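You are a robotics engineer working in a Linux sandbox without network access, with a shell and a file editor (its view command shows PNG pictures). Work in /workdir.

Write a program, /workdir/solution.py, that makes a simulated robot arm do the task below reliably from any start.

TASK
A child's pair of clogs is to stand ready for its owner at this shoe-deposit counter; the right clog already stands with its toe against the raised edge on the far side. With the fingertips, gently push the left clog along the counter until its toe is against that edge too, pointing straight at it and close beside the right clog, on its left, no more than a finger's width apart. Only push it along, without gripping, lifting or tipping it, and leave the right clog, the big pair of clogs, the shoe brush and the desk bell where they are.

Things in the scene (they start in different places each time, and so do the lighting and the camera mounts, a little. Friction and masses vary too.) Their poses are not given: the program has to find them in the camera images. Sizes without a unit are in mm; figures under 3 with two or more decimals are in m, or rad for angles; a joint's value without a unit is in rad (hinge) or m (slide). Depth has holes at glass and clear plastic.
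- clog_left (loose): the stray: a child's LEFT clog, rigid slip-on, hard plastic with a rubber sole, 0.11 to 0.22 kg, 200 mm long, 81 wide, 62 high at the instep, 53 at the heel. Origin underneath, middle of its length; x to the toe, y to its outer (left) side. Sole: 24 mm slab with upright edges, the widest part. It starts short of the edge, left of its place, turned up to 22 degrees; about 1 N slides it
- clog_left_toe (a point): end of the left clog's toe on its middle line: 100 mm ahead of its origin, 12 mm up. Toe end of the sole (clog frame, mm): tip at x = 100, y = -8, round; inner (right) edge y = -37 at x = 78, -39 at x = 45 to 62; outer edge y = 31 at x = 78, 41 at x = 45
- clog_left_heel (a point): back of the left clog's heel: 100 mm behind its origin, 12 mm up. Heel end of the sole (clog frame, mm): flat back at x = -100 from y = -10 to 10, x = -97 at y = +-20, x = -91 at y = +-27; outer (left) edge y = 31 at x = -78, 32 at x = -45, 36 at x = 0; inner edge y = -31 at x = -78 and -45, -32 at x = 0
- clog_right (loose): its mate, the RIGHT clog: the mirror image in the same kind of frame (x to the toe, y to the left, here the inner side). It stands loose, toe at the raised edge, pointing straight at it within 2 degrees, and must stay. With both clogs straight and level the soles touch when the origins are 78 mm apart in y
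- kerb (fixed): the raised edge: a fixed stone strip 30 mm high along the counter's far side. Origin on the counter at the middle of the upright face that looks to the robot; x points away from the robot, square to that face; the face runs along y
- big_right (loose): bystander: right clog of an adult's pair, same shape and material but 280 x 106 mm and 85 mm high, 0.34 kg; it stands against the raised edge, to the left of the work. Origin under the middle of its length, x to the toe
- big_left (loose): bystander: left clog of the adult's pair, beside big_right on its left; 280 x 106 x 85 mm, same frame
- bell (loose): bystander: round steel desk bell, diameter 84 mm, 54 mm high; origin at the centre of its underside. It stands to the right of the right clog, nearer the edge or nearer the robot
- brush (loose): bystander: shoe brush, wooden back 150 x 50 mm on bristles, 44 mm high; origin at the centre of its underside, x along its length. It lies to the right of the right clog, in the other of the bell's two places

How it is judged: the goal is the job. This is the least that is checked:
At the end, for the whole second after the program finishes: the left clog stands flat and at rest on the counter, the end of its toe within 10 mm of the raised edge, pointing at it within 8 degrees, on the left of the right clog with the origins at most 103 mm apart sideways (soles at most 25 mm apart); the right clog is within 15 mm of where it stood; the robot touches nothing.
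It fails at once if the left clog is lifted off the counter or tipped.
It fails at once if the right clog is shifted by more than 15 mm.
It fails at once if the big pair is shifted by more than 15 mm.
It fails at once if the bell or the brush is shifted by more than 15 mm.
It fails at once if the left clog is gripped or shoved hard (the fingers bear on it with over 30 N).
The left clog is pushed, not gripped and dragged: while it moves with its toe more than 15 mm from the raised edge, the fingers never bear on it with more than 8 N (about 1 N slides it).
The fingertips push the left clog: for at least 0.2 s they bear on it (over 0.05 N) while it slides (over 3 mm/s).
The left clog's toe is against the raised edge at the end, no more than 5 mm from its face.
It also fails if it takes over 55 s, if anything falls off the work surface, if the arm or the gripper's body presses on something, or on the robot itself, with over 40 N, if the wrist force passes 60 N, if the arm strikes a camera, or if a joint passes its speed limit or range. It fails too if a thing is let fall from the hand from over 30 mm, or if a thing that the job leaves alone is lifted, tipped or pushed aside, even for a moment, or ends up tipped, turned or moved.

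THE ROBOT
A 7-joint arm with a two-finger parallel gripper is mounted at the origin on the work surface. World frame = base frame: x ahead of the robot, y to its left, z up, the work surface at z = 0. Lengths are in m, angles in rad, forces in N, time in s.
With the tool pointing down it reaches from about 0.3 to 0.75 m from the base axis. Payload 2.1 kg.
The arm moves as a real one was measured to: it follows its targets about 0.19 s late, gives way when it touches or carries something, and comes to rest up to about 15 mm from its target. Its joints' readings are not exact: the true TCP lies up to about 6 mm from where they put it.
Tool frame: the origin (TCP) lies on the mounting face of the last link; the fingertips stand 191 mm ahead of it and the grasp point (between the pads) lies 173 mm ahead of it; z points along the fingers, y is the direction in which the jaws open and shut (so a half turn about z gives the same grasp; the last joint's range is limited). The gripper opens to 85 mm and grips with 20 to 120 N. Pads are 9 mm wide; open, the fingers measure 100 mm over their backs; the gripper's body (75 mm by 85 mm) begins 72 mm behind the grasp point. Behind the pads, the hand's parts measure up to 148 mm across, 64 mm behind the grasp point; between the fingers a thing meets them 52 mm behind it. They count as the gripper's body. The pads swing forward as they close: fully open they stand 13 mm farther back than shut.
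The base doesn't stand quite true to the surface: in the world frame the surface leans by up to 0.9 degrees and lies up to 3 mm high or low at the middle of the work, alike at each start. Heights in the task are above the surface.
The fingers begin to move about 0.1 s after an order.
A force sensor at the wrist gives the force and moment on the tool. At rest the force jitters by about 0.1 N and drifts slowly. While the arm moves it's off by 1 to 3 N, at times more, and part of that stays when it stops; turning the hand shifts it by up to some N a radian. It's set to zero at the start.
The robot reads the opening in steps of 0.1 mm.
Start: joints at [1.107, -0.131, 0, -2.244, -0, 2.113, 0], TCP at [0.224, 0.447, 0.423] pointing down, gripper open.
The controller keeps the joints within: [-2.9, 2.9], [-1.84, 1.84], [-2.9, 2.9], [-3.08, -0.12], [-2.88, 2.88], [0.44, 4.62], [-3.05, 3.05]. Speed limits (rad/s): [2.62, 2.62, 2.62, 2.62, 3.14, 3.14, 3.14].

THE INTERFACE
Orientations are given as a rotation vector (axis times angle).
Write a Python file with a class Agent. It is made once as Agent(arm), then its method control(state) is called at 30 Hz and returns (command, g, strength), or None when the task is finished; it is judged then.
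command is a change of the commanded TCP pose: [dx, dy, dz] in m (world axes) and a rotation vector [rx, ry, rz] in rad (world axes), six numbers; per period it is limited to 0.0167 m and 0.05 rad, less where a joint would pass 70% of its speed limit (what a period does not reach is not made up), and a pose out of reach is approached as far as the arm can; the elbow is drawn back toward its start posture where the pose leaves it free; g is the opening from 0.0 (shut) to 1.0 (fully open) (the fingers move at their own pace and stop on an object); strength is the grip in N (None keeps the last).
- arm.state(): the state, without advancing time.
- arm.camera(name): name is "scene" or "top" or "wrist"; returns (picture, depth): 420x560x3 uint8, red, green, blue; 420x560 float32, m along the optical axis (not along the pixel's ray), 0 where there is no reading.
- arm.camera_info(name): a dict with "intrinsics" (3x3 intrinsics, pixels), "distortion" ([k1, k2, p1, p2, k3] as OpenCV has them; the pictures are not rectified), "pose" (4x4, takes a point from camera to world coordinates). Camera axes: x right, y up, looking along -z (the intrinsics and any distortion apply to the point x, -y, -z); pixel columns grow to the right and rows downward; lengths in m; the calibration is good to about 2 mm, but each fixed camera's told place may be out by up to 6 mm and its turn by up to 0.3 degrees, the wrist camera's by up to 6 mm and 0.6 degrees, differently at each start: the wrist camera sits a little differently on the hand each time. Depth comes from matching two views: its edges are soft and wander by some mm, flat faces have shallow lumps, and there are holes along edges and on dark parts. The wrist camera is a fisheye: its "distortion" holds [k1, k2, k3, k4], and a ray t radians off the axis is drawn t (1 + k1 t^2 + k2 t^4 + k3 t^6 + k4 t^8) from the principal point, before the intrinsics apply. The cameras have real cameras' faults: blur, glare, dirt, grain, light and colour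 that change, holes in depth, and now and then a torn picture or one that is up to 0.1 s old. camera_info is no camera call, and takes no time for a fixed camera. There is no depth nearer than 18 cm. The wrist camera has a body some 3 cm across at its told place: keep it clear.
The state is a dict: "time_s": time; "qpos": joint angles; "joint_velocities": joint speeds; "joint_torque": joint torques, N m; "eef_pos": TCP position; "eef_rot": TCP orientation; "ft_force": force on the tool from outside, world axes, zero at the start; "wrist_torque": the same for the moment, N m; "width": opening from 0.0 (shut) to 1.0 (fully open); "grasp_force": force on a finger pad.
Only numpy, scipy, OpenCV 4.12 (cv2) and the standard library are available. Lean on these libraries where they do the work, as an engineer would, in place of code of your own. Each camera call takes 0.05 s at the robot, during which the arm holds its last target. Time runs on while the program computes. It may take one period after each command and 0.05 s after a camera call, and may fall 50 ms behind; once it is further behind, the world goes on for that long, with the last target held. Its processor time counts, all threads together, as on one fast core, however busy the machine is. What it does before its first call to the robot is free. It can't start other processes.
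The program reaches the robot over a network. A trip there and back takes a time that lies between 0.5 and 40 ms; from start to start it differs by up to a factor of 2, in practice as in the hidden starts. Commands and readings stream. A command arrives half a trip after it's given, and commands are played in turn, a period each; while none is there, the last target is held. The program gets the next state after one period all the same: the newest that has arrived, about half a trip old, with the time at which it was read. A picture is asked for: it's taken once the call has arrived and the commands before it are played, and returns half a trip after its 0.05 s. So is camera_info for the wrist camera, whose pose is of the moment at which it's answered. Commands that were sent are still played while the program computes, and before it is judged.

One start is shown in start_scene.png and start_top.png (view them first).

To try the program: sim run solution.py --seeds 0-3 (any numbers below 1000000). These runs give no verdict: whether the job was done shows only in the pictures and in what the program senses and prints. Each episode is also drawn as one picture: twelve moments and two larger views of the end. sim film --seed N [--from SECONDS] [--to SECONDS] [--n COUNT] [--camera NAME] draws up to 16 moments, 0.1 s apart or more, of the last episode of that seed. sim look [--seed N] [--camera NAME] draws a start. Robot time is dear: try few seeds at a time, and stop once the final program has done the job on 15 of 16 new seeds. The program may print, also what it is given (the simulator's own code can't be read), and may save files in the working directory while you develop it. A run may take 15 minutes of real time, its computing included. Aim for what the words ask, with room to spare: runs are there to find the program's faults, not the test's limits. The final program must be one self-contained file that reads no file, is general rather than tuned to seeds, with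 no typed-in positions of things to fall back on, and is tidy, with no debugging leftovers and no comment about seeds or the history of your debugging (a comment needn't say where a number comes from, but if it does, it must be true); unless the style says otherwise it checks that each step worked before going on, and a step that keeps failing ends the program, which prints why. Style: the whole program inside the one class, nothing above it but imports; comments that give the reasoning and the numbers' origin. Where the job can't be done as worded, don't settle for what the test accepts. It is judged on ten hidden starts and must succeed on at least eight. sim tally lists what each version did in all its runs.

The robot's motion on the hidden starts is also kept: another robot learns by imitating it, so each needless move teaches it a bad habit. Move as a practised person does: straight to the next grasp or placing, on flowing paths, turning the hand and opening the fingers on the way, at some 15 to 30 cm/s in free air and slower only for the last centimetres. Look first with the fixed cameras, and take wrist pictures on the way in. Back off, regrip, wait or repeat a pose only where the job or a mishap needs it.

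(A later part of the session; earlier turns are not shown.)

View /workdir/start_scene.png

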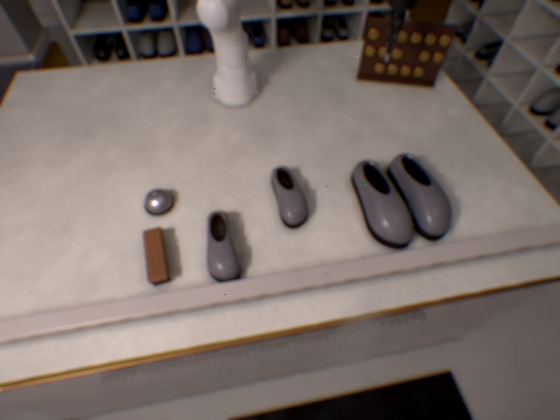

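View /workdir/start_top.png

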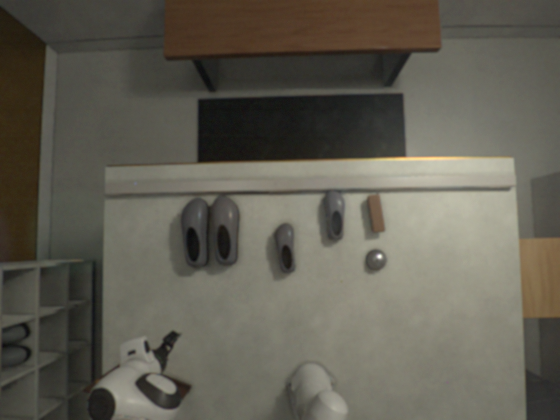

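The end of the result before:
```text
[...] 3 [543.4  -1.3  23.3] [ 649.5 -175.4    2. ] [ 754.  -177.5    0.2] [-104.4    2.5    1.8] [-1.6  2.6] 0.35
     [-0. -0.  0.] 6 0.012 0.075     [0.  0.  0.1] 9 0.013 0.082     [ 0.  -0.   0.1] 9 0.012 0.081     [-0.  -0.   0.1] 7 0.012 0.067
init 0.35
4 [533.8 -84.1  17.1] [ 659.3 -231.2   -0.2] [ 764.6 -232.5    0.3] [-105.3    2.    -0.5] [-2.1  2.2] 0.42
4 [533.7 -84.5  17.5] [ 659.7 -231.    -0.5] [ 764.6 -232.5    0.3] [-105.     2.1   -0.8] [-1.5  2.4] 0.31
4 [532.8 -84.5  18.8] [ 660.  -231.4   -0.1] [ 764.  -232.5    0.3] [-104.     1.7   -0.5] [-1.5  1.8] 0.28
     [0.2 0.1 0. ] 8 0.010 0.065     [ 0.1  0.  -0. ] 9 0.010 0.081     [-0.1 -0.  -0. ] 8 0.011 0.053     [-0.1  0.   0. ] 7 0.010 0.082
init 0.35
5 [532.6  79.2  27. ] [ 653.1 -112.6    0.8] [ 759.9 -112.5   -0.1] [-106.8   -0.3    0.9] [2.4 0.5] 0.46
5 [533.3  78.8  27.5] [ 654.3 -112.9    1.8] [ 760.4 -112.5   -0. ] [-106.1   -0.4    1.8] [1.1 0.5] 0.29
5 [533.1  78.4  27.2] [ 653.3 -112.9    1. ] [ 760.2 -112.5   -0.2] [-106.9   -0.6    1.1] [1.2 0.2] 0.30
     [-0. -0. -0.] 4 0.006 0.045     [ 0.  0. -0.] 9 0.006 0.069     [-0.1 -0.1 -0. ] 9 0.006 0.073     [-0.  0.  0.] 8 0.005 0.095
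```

```bash
cd /workdir; cat > dev_tail.py <<'E'

import pickle,time,os
Base=Agent
class Agent(Base):
    def __init__(s,arm):
        super().__init__(arm); s.log=[]; s.ev=[]; s.pics=[]; s.phase='start'
        np.set_printoptions(precision=1,suppress=True,linewidth=200)
        for n in ('reach','push_side','round_heel','push_heel','withdraw'): s.wrap(n)
    def wrap(s,n):
        f=getattr(s,n)
        def g(*a,**k):
            s.phase=n; t=s.now
            if n=='reach': print('start',s.errors(s.clog)*[1,1,57.3],'mate',s.errors(s.mate)*[1,1,57.3],'goal',s.goal*[1,1,57.3])
            r=yield from f(*a,**k)
            print('%s %.1f-%.1f'%(n,t,s.now),r,s.errors(s.clog)*[1,1,57.3],'offset',s.offset)
            return r
        setattr(s,n,g)
    def look_while_pushing(s,*a):
        t=s.now; h=super().look_while_pushing(*a)
        s.ev.append((s.phase,t,s.now,None if h is None else s.errors(s.clog)*[1,1,57.3],None if h is None else s.relative(s.clog,h-np.r_[s.offset,0])*[1,1,57.3]))
        return h
    def control(s,st):
        c=super().control(st)
        s.log.append((st['time_s'],s.phase,s.target.copy(),s.measured.copy(),s.trim.copy(),st['ft_force'].copy(),st['eef_rot'].copy()))
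        if c is None:
            for n in ('wrist','wrist','scene','top'): s.pics.append((n,*s.arm.camera(n),s.arm.camera_info(n)))
            name='data/run_%d_%d.pkl'%(round(s.goal[0]),round(s.goal[1])); print(name)
            pickle.dump(dict(log=s.log,ev=s.ev,pics=s.pics,goal=s.goal,clog=s.clog,mate=s.mate,offset=s.offset),open(name,'wb'))
        return c
E
cat > show.py <<'E'
import pickle,sys,numpy as np
np.set_printoptions(precision=1,suppress=True,linewidth=200)
d=pickle.load(open(sys.argv[1],'rb'));D=[1,1,1,57.3,57.3,10]
for e in d['ev']: print(e[0],'%.2f %.2f'%e[1:3],*e[3:])
k=int(sys.argv[2])
if k:
  for t,ph,tg,m,tr,f,_ in d['log'][::k]: print('%.2f'%t,ph,tg*D,((m-tg)*D)[:5],(tr*D)[:4],f)
E
cat solution.py dev_tail.py > dev.py; sim run dev.py --seeds 2; python3 show.py $(ls -t data/run*|head -1) 3
```

```text
seed 2: ran (11.81 s, 0.05 s of it while the program computed)
  peaks (forces smoothed over 0.04 s; joint_speed as a share of its limit): {'wrist_N': 5.62, 'joint_speed': 0.7}
  printed:
    start [-131.4   74.9   14.1] mate [ -5.4 -87.   -0.7] goal [639.9 -23.8  -0.3]
    reach 0.0-2.8 None [-131.4   74.9   14.1] offset [ 5.1 -1.6]
    push_side 2.8-4.8 None [-106.9    1.7   -2. ] offset [ 5.1 -2.7]
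    round_heel 4.8-6.6 None [-106.1    1.2   -0.8] offset [ 5.1 -2.7]
    push_heel 6.6-9.1 True [-14.4   2.4  -0.6] offset [ 5.1 -2.7]
    withdraw 9.1-9.9 None [-14.4   2.4  -0.6] offset [ 5.1 -2.7]
    Done: toe 2.4 mm from the kerb, soles 11.9 mm apart, turned -0.0 degrees
    data/run_640_-24.pkl
seed 2 drawn, picture: /workdir/pics/film_8_2.png
1 run
push_side 3.30 3.42 [-130.8   72.9   12.5] [  3.4  40.2 -83.9]
push_side 3.65 3.77 [-120.8   48.4    9.7] [  5.2  39.6 -83.9]
push_side 4.00 4.12 [-111.9   23.4    4.1] [  5.   39.6 -83.4]
push_side 4.35 4.47 [-107.7    6.8    0.2] [  7.4  40.  -83.8]
push_side 4.70 4.81 [-106.9    1.7   -2. ] [  7.7  40.  -82.4]
push_heel 6.96 7.08 [-106.5   -0.5   -1.2] [-109.5    2.8    2.1]
push_heel 7.31 7.42 [-87.9   1.2   1.4] [-98.3   4.3   1. ]
push_heel 7.66 7.78 [-61.1  -0.1   1.2] [-100.     2.9    0.8]
push_heel 8.01 8.12 [-37.5   0.7   0. ] [-99.8   3.1   1. ]
push_heel 8.36 8.47 [-14.4   2.4  -0.6] [-99.8   2.6   1.4]
0.03 reach [223.2 445.1 243.1  63.2  -0.2  10. ] [-0.4  0.4  0.   0.2 -0. ] [ 0. -0. -0. -0.] [-0.1 -0.1 -0. ]
0.30 reach [226.5 441.2 243.1  61.6  -0.1  10. ] [-3.7  4.3  0.   1.8 -0.1] [ 0.2 -0.3 -0.  -0.1] [ 0.  -0.1 -0.1]
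0.40 reach [233.1 433.5 243.   58.3   0.2  10. ] [-10.2  12.    0.    5.1  -0.4] [ 0.7 -0.8  0.  -0.3] [-0.3  0.1 -0. ]
0.50 reach [243.  421.9 242.8  53.3   0.6  10. ] [-18.7  22.3  -0.3   9.2  -0.8] [ 1.6 -1.9  0.1 -0.6] [-0.7 -0.   0.2]
0.60 reach [256.1 406.4 242.3  46.7   1.1  10. ] [-27.1  33.3  -1.3  13.2  -1.5] [ 2.5 -3.2  0.3 -0.9] [-1.1  0.8 -0.3]
0.70 reach [271.5 388.3 241.3  39.    1.7  10. ] [-33.5  42.2  -1.9  16.7  -2.3] [ 3.3 -4.3  0.6 -1. ] [0.2 1.  0.2]
0.80 reach [286.8 370.2 239.8  31.3   2.2  10. ] [-35.5  46.8  -1.3  18.5  -2.8] [ 3.9 -5.3  0.8 -1.1] [-1.   0.3  1.2]
0.90 reach [302.2 352.1 237.9  23.6   2.8  10. ] [-33.9  46.9   0.4  19.1  -3. ] [ 4.2 -6.1  1.  -1.3] [ 0.3 -1.5  0.2]
1.00 reach [317.5 334.  235.3  15.9   3.4  10. ] [-31.8  44.7   2.7  19.2  -3. ] [ 4.4 -6.8  1.1 -1.4] [-0.2 -0.1  1. ]
1.10 reach [332.9 315.9 232.1   8.2   4.   10. ] [-30.7  42.1   5.4  19.1  -3. ] [ 4.5 -7.3  1.2 -1.5] [-0.4 -1.4  0.4]
1.20 reach [348.2 297.8 228.    0.4   4.6  10. ] [-31.   40.2   7.9  19.1  -2.9] [ 4.6 -7.7  1.1 -1.6] [-1.9 -1.3 -0.1]
1.30 reach [363.6 279.7 223.   -7.3   5.2  10. ] [-31.9  39.   10.5  19.   -2.8] [ 4.8 -8.   1.  -1.7] [-1.1 -2.7 -0.2]
1.40 reach [379.  261.6 216.8 -15.    5.8  10. ] [-33.   38.2  13.1  18.9  -2.7] [ 5.  -8.3  0.8 -1.8] [-0.6 -2.5 -1.4]
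1.50 reach [394.4 243.5 209.1 -22.7   6.4  10. ] [-34.2  37.5  16.4  18.9  -2.6] [ 5.3 -8.5  0.6 -1.9] [-1.  -1.7 -1. ]
1.60 reach [409.7 225.3 199.6 -30.4   6.9  10. ] [-35.9  36.3  21.7  18.8  -2.5] [ 5.6 -8.6  0.3 -2. ] [-1.8  0.1 -0.3]
1.70 reach [425.1 207.1 187.5 -38.1   7.5  10. ] [-37.6  35.2  28.7  18.7  -2.3] [ 6.  -8.6 -0.1 -2.1] [-2.2 -1.6 -0.6]
1.80 reach [440.2 189.3 172.1 -45.6   8.1  10. ] [-38.5  34.2  36.9  18.4  -2.2] [ 6.5 -8.6 -0.7 -2.2] [-2.7 -0.8  0.3]
1.90 reach [453.7 173.2 153.7 -52.4   8.6  10. ] [-38.1  31.7  44.7  17.3  -2. ] [ 7.  -8.6 -1.3 -2.3] [-3.3 -1.2  2.4]
2.00 reach [465.2 159.4 132.3 -58.1   9.1  10. ] [-36.7  26.9  51.6  15.4  -1.9] [ 7.6 -8.5 -2.  -2.4] [-4.5  0.4  0.1]
2.10 reach [474.5 148.1 108.8 -62.7   9.4  10. ] [-33.3  21.   57.8  12.8  -1.7] [ 8.2 -8.4 -2.8 -2.5] [-2.5 -0.4 -0.3]
2.20 reach [481.2 139.7  86.3 -65.8   9.6  10. ] [-28.   14.6  60.5   9.6  -1.5] [ 8.8 -8.2 -3.6 -2.6] [-3.3  0.6 -0.5]
2.30 reach [485.9 133.2  65.9 -67.9   9.8  10. ] [-22.    9.   58.5   6.5  -1.2] [ 9.3 -7.9 -4.5 -2.7] [-2.  -0.5  0.3]
2.40 reach [489.3 128.   48.2 -69.3   9.9  10. ] [-16.9   4.9  52.3   3.8  -1. ] [ 9.9 -7.5 -5.5 -2.7] [-4.1  0.3  0.3]
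2.50 reach [491.8 123.4  33.4 -70.   10.   10. ] [-13.1   2.7  43.6   1.7  -0.8] [10.4 -6.9 -6.4 -2.6] [-3.  -0.4 -0.4]
2.60 reach [493.9 118.7  21.9 -70.4  10.   10. ] [-10.5   2.5  33.6   0.1  -0.6] [11.  -6.3 -7.2 -2.4] [-2.8  0.1  0. ]
2.70 reach [496.  113.2  14.6 -70.6  10.   10. ] [-9.   4.2 22.6 -0.9 -0.5] [11.6 -5.6 -7.8 -2. ] [-3.4 -0.1 -0.5]
2.80 reach [497.5 108.8  13.  -70.6  10.   10. ] [-7.4  5.   9.4 -1.5 -0.4] [12.3 -4.9 -7.9 -1.5] [-3.7  0.2 -1.5]
2.90 push_side [499.4 103.6  13.  -70.6  10.   10. ] [-6.2  6.3 -1.3 -1.7 -0.3] [12.9 -4.2 -7.1 -1. ] [-3.9  1.2 -1.1]
3.00 push_side [501.5  97.6  13.  -70.6  10.   10. ] [-5.2  8.1 -7.2 -1.9 -0.2] [13.4 -3.6 -5.4 -0.4] [-3.2 -0.1 -0.3]
3.10 push_side [503.8  91.   13.  -70.6  10.   10. ] [-4.4 10.8 -8.4 -1.8 -0.1] [13.6 -3.3 -3.3  0.2] [-3.1  0.5 -0.7]
3.20 push_side [507.2  84.4  13.  -71.6  10.   10. ] [-4.1 13.3 -7.  -0.5 -0. ] [13.4 -3.4 -1.6  0.6] [-3.8  0.2  0.3]
3.30 push_side [512.7  75.   13.  -73.7  10.   10. ] [-5.8 17.4 -5.4  2.1 -0. ] [13.  -3.8 -0.3  0.9] [-3.2 -0.1  0.4]
3.48 push_side [518.1  65.7  13.  -75.8  10.   10. ] [-4.1 14.4 -2.6  3.3  0. ] [12.5 -4.4  0.5  0.8] [-3.6  0.3  0.1]
3.58 push_side [522.   59.1  13.  -77.2  10.   10. ] [-4.1 14.1 -1.   3.9  0.1] [12.  -5.1  0.8  0.6] [-3.2  0.6  0.4]
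3.68 push_side [528.9  47.1  13.  -79.8  10.   10. ] [-7.1 19.   0.8  5.7  0.2] [11.4 -5.7  0.7  0.1] [-3.8 -0.2  0.2]
3.87 push_side [532.8  40.5  13.  -81.2  10.   10. ] [-3.5 11.3  3.2  4.8  0.3] [10.8 -5.9  0.1 -0.4] [-3.4  0.1  0.5]
3.97 push_side [536.1  34.6  13.  -82.5  10.   10. ] [-3.7 10.3  3.4  4.6  0.2] [10.3 -5.9 -0.6 -0.9] [-3.   1.  -0.4]
4.15 push_side [540.6  26.9  13.  -83.7  10.   10. ] [-2.2  6.3  3.   2.6  0.2] [ 9.8 -5.7 -1.4 -1.4] [-4.4  0.9  0.3]
4.25 push_side [542.2  24.1  13.  -83.9  10.   10. ] [-0.7  3.6  2.5  1.4  0.2] [ 9.2 -5.2 -2.1 -1.6] [-3.   1.   0.4]
4.35 push_side [543.8  21.2  13.  -84.   10.   10. ] [-0.1  2.7  1.8  0.5  0.2] [ 8.4 -4.6 -2.6 -1.7] [-3.4  1.   0.2]
4.53 push_side [545.   19.1  13.  -84.   10.   10. ] [ 1.3  0.   0.2 -0.4  0.3] [ 7.6 -3.8 -2.8 -1.7] [-4.1  1.1  0.9]
4.63 push_side [545.8  17.8  13.  -84.   10.   10. ] [ 1.3 -0.2 -0.4 -0.6  0.3] [ 6.8 -3.  -2.8 -1.5] [-3.4  1.1  0.7]
4.73 round_heel [546.3  16.9  13.1 -84.1  10.   10. ] [ 1.2 -0.3 -0.8 -0.7  0.3] [ 6.1 -2.3 -2.6 -1.3] [-2.9  1.   0.7]
4.99 round_heel [543.5  22.1  14.3 -83.9  10.    9.9] [ 4.3 -7.2 -2.  -1.   0.3] [ 5.5 -1.6 -2.3 -1.1] [-3.3  1.  -0.1]
5.09 round_heel [536.   31.2  16.6 -83.   10.    9.6] [ 11.8 -16.3  -4.4  -1.9   0.3] [ 4.8 -0.5 -2.  -0.8] [-3.   0.8 -0.2]
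5.19 round_heel [521.4  41.1  19.6 -79.9  10.    8.8] [ 26.3 -24.7  -7.9  -4.8   0.3] [ 3.6  1.2 -1.4 -0.4] [-3.2 -0.1 -0.3]
5.29 round_heel [498.8  48.   22.5 -73.9  10.    7.7] [ 47.4 -25.7 -12.6 -10.3   0.1] [ 1.9  2.5 -0.6 -0.1] [-2.6  0.4 -0.7]
5.39 round_heel [474.5  49.8  24.4 -66.1  10.    6.4] [ 63.7 -17.7 -16.9 -15.9   0.3] [0.2 3.3 0.3 0.2] [-2.4  1.4 -0.8]
5.49 round_heel [453.5  47.9  25.2 -58.4  10.    5.3] [ 68.6  -4.7 -18.3 -18.9   0.6] [-1.5  3.6  1.3  0.4] [-2.9  1.4 -0.7]
5.59 round_heel [435.6  43.7  25.1 -50.7  10.    4.4] [ 65.    7.9 -16.  -20.    0.7] [-3.3  3.5  2.3  0.5] [-3.8  3.1  0.2]
5.69 round_heel [421.   37.3  24.3 -42.9  10.    3.7] [ 55.8  16.2 -11.5 -20.3   0.6] [-5.2  3.   3.3  0.6] [-2.3  1.1 -0.6]
5.79 round_heel [409.5  29.1  22.9 -35.2  10.    3.2] [ 43.7  22.4  -6.4 -20.4   0.3] [-7.1  2.2  4.2  0.8] [-3.2  1.1 -0.5]
5.89 round_heel [401.4  19.5  21.1 -27.7  10.    2.9] [ 30.8  26.5  -2.1 -20.1  -0.1] [-8.5  1.   4.9  0.9] [-2.7 -1.1  0.4]
5.99 round_heel [396.5  10.   19.3 -20.9  10.    2.6] [ 18.3  27.2   1.1 -19.1  -0.4] [-9.4 -0.3  5.3  1. ] [-3.5  0.2 -0.3]
6.09 round_heel [394.2   1.   17.6 -15.1  10.    2.5] [  7.1  25.1   3.1 -17.4  -0.7] [-9.5 -1.5  5.4  1.2] [-4.3 -1.4  0.3]
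6.19 round_heel [394.3  -7.   16.  -10.   10.    2.4] [ -2.3  21.1   4.5 -15.   -0.8] [-8.8 -2.5  5.2  1.3] [-3.4 -1.2  0.2]
6.29 round_heel [396.7 -13.9  14.6  -5.9  10.    2.4] [-10.4  16.8   5.3 -12.9  -0.9] [-7.3 -3.   4.8  1.5] [-2.2 -1.6 -0.1]
6.39 round_heel [402.7 -19.6  13.5  -2.6  10.    2.4] [-18.3  12.2   5.8 -11.5  -1. ] [-5.1 -3.2  4.2  1.7] [-2.8 -0.8 -1.3]
6.49 round_heel [411.1 -22.2  13.   -1.2  10.    2.4] [-25.4   5.7   6.6  -9.1  -0.9] [-2.4 -2.8  3.3  2.1] [-2.1 -1.8 -0.1]
6.59 push_heel [418.3 -22.7  13.   -1.1  10.    2.4] [-29.3   1.4   7.8  -5.8  -0.8] [ 0.7 -2.1  1.9  2.6] [-2.5 -2.3 -0.4]
6.69 push_heel [424.1 -22.7  13.   -1.1  10.    2.4] [-28.6  -1.2   9.   -2.1  -0.4] [ 4.1 -1.6  0.2  2.9] [-2.  -1.7 -1. ]
6.79 push_heel [430.8 -22.7  13.   -1.1  10.    2.4] [-25.9  -2.3   9.5  -0.1   0.1] [ 7.3 -1.  -1.9  2.9] [-1.4 -1.3 -0.1]
6.89 push_heel [437.8 -22.8  13.   -1.1  10.    2.4] [-22.4  -0.7   8.9   1.    0.4] [ 9.8 -0.6 -4.   2.6] [-1.7 -1.6  1. ]
6.99 push_heel [450.4 -23.7  13.    0.1  10.    2.4] [-24.6   2.6   7.1   0.4   0.6] [11.4 -0.8 -5.8  2.2] [-1.6 -1.6  0.1]
7.17 push_heel [457.4 -23.7  13.    1.7  10.    2.4] [-13.6   3.7   2.4  -1.    0.8] [12.  -1.6 -6.5  1.9] [-1.2 -0.8 -0. ]
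7.28 push_heel [464.4 -23.7  13.    1.8  10.    2.4] [-13.1   2.8   0.1  -0.6   0.8] [12.3 -2.2 -6.7  1.7] [-2.3 -1.9  1.3]
7.46 push_heel [477.  -22.3  13.    0.3  10.    2.4] [-11.9  -1.4  -2.    2.1   0.8] [12.5 -2.5 -6.4  1.4] [-2.4 -1.5  0.1]
7.56 push_heel [484.  -21.   13.    0.3  10.    2.4] [-11.4  -4.2  -1.9   2.1   0.8] [12.5 -2.2 -6.   1.1] [-1.9 -1.3  0.5]
7.66 push_heel [493.8 -19.1  13.    0.3  10.    2.4] [-14.5  -6.1  -1.9   1.7   0.8] [12.4 -1.4 -5.6  0.6] [-1.4 -1.4 -0.5]
7.84 push_heel [503.6 -21.1  13.    0.6  10.    2.4] [-11.5  -2.8  -1.6   0.4   0.8] [12.4 -0.6 -5.2  0.3] [-2.5 -2.3 -0.8]
7.94 push_heel [510.6 -22.5  13.    0.6  10.    2.4] [-11.8  -0.3  -1.4   0.2   0.8] [12.4 -0.  -4.9  0.2] [-2.7 -1.3 -0.2]
8.04 push_heel [523.1 -21.7  13.    0.5  10.    2.4] [-17.7  -0.4  -1.2   0.2   0.8] [12.5  0.3 -4.5  0.2] [-2.3 -0.5 -0.3]
8.22 push_heel [528.2 -21.6  13.    0.5  10.    2.4] [-9.6  0.6 -0.6  0.1  0.8] [12.5  0.1 -4.4  0.2] [-2.  -1.6 -0.2]
8.32 push_heel [532.1 -21.6  13.    0.5  10.    2.4] [-7.2  1.1 -0.6  0.   0.8] [12.4 -0.2 -4.2  0.2] [-2.  -1.2 -0.4]
8.51 push_heel [537.2 -21.1  13.    0.8  10.    2.4] [-1.8  1.6 -0.6 -0.4  0.8] [11.9 -0.6 -4.1  0.2] [-2.1 -1.2 -0.1]
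8.61 push_heel [539.  -20.7  13.    0.8  10.    2.4] [ 0.5  1.  -0.6 -0.4  0.8] [10.8 -1.1 -3.9  0.2] [-2.  -1.4 -0.1]
8.71 push_heel [540.5 -20.7  13.    0.8  10.    2.4] [ 1.8  0.7 -0.7 -0.2  0.8] [ 9.4 -1.5 -3.7  0.3] [-5.6 -1.2  3. ]
8.81 push_heel [541.9 -20.7  13.    0.8  10.    2.4] [ 0.3  0.7 -0.9 -0.1  0.6] [ 8.4 -1.7 -3.4  0.3] [-3.9 -1.5  2. ]
8.91 push_heel [543.3 -20.7  13.    0.8  10.    2.4] [-1.1  0.7 -1.  -0.   0.5] [ 7.8 -1.9 -3.2  0.3] [-4.3 -1.   2.5]
9.01 push_heel [544.7 -20.7  13.    0.8  10.    2.4] [-2.5  0.6 -1.   0.   0.5] [ 7.6 -2.1 -2.9  0.3] [-4.8 -0.8  2.9]
9.11 withdraw [541.5 -20.1  13.    0.8  10.    2.4] [ 0.7 -0.  -1.1  0.1  0.4] [ 7.8 -2.3 -2.6  0.3] [-5.6 -0.7  3.5]
9.21 withdraw [535.8 -20.2  14.6   0.8  10.    2.4] [ 6.4  0.  -2.6  0.1  0.3] [ 8.2 -2.4 -2.2  0.3] [-6.  -0.9  3.3]
9.31 withdraw [527.  -20.3  22.7   0.8  10.    2.4] [ 15.    0.1 -10.8   0.1   0.2] [ 7.9 -2.5 -1.8  0.3] [-4.5 -0.9  2.4]
9.41 withdraw [519.1 -20.4  37.9   0.8  10.    2.4] [ 22.8   0.1 -26.2   0.1   0.2] [ 6.8 -2.5 -0.8  0.3] [-2.3 -0.9  0.5]
9.51 withdraw [514.1 -20.5  52.8   0.8  10.    2.4] [ 26.7  -0.6 -40.2   0.1   0.2] [ 5.  -2.5  0.8  0.2] [-1.6 -2.  -1.2]
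9.61 withdraw [510.9 -20.6  65.    0.8  10.    2.4] [ 26.9  -0.4 -46.1   0.1   0.3] [ 3.1 -2.4  3.   0.2] [-1.3 -1.9 -1.4]
9.71 withdraw [508.9 -20.6  74.2   0.8  10.    2.4] [ 24.4   0.7 -42.5   0.1   0.3] [ 0.8 -2.4  5.6  0.2] [-0.5 -2.2 -0.8]
9.81 withdraw [507.7 -20.6  80.3   0.8  10.    2.4] [ 21.    1.7 -31.3   0.1   0.4] [-2.  -2.6  8.3  0.1] [-1.4 -1.8 -0.9]
9.91 withdraw [507.2 -20.6  83.    0.8  10.    2.4] [ 16.7   2.4 -16.7   0.1   0.6] [-5.1 -3.  10.2  0.1] [-1.4 -2.   0.3]
```

View /workdir/pics/film_8_2.png

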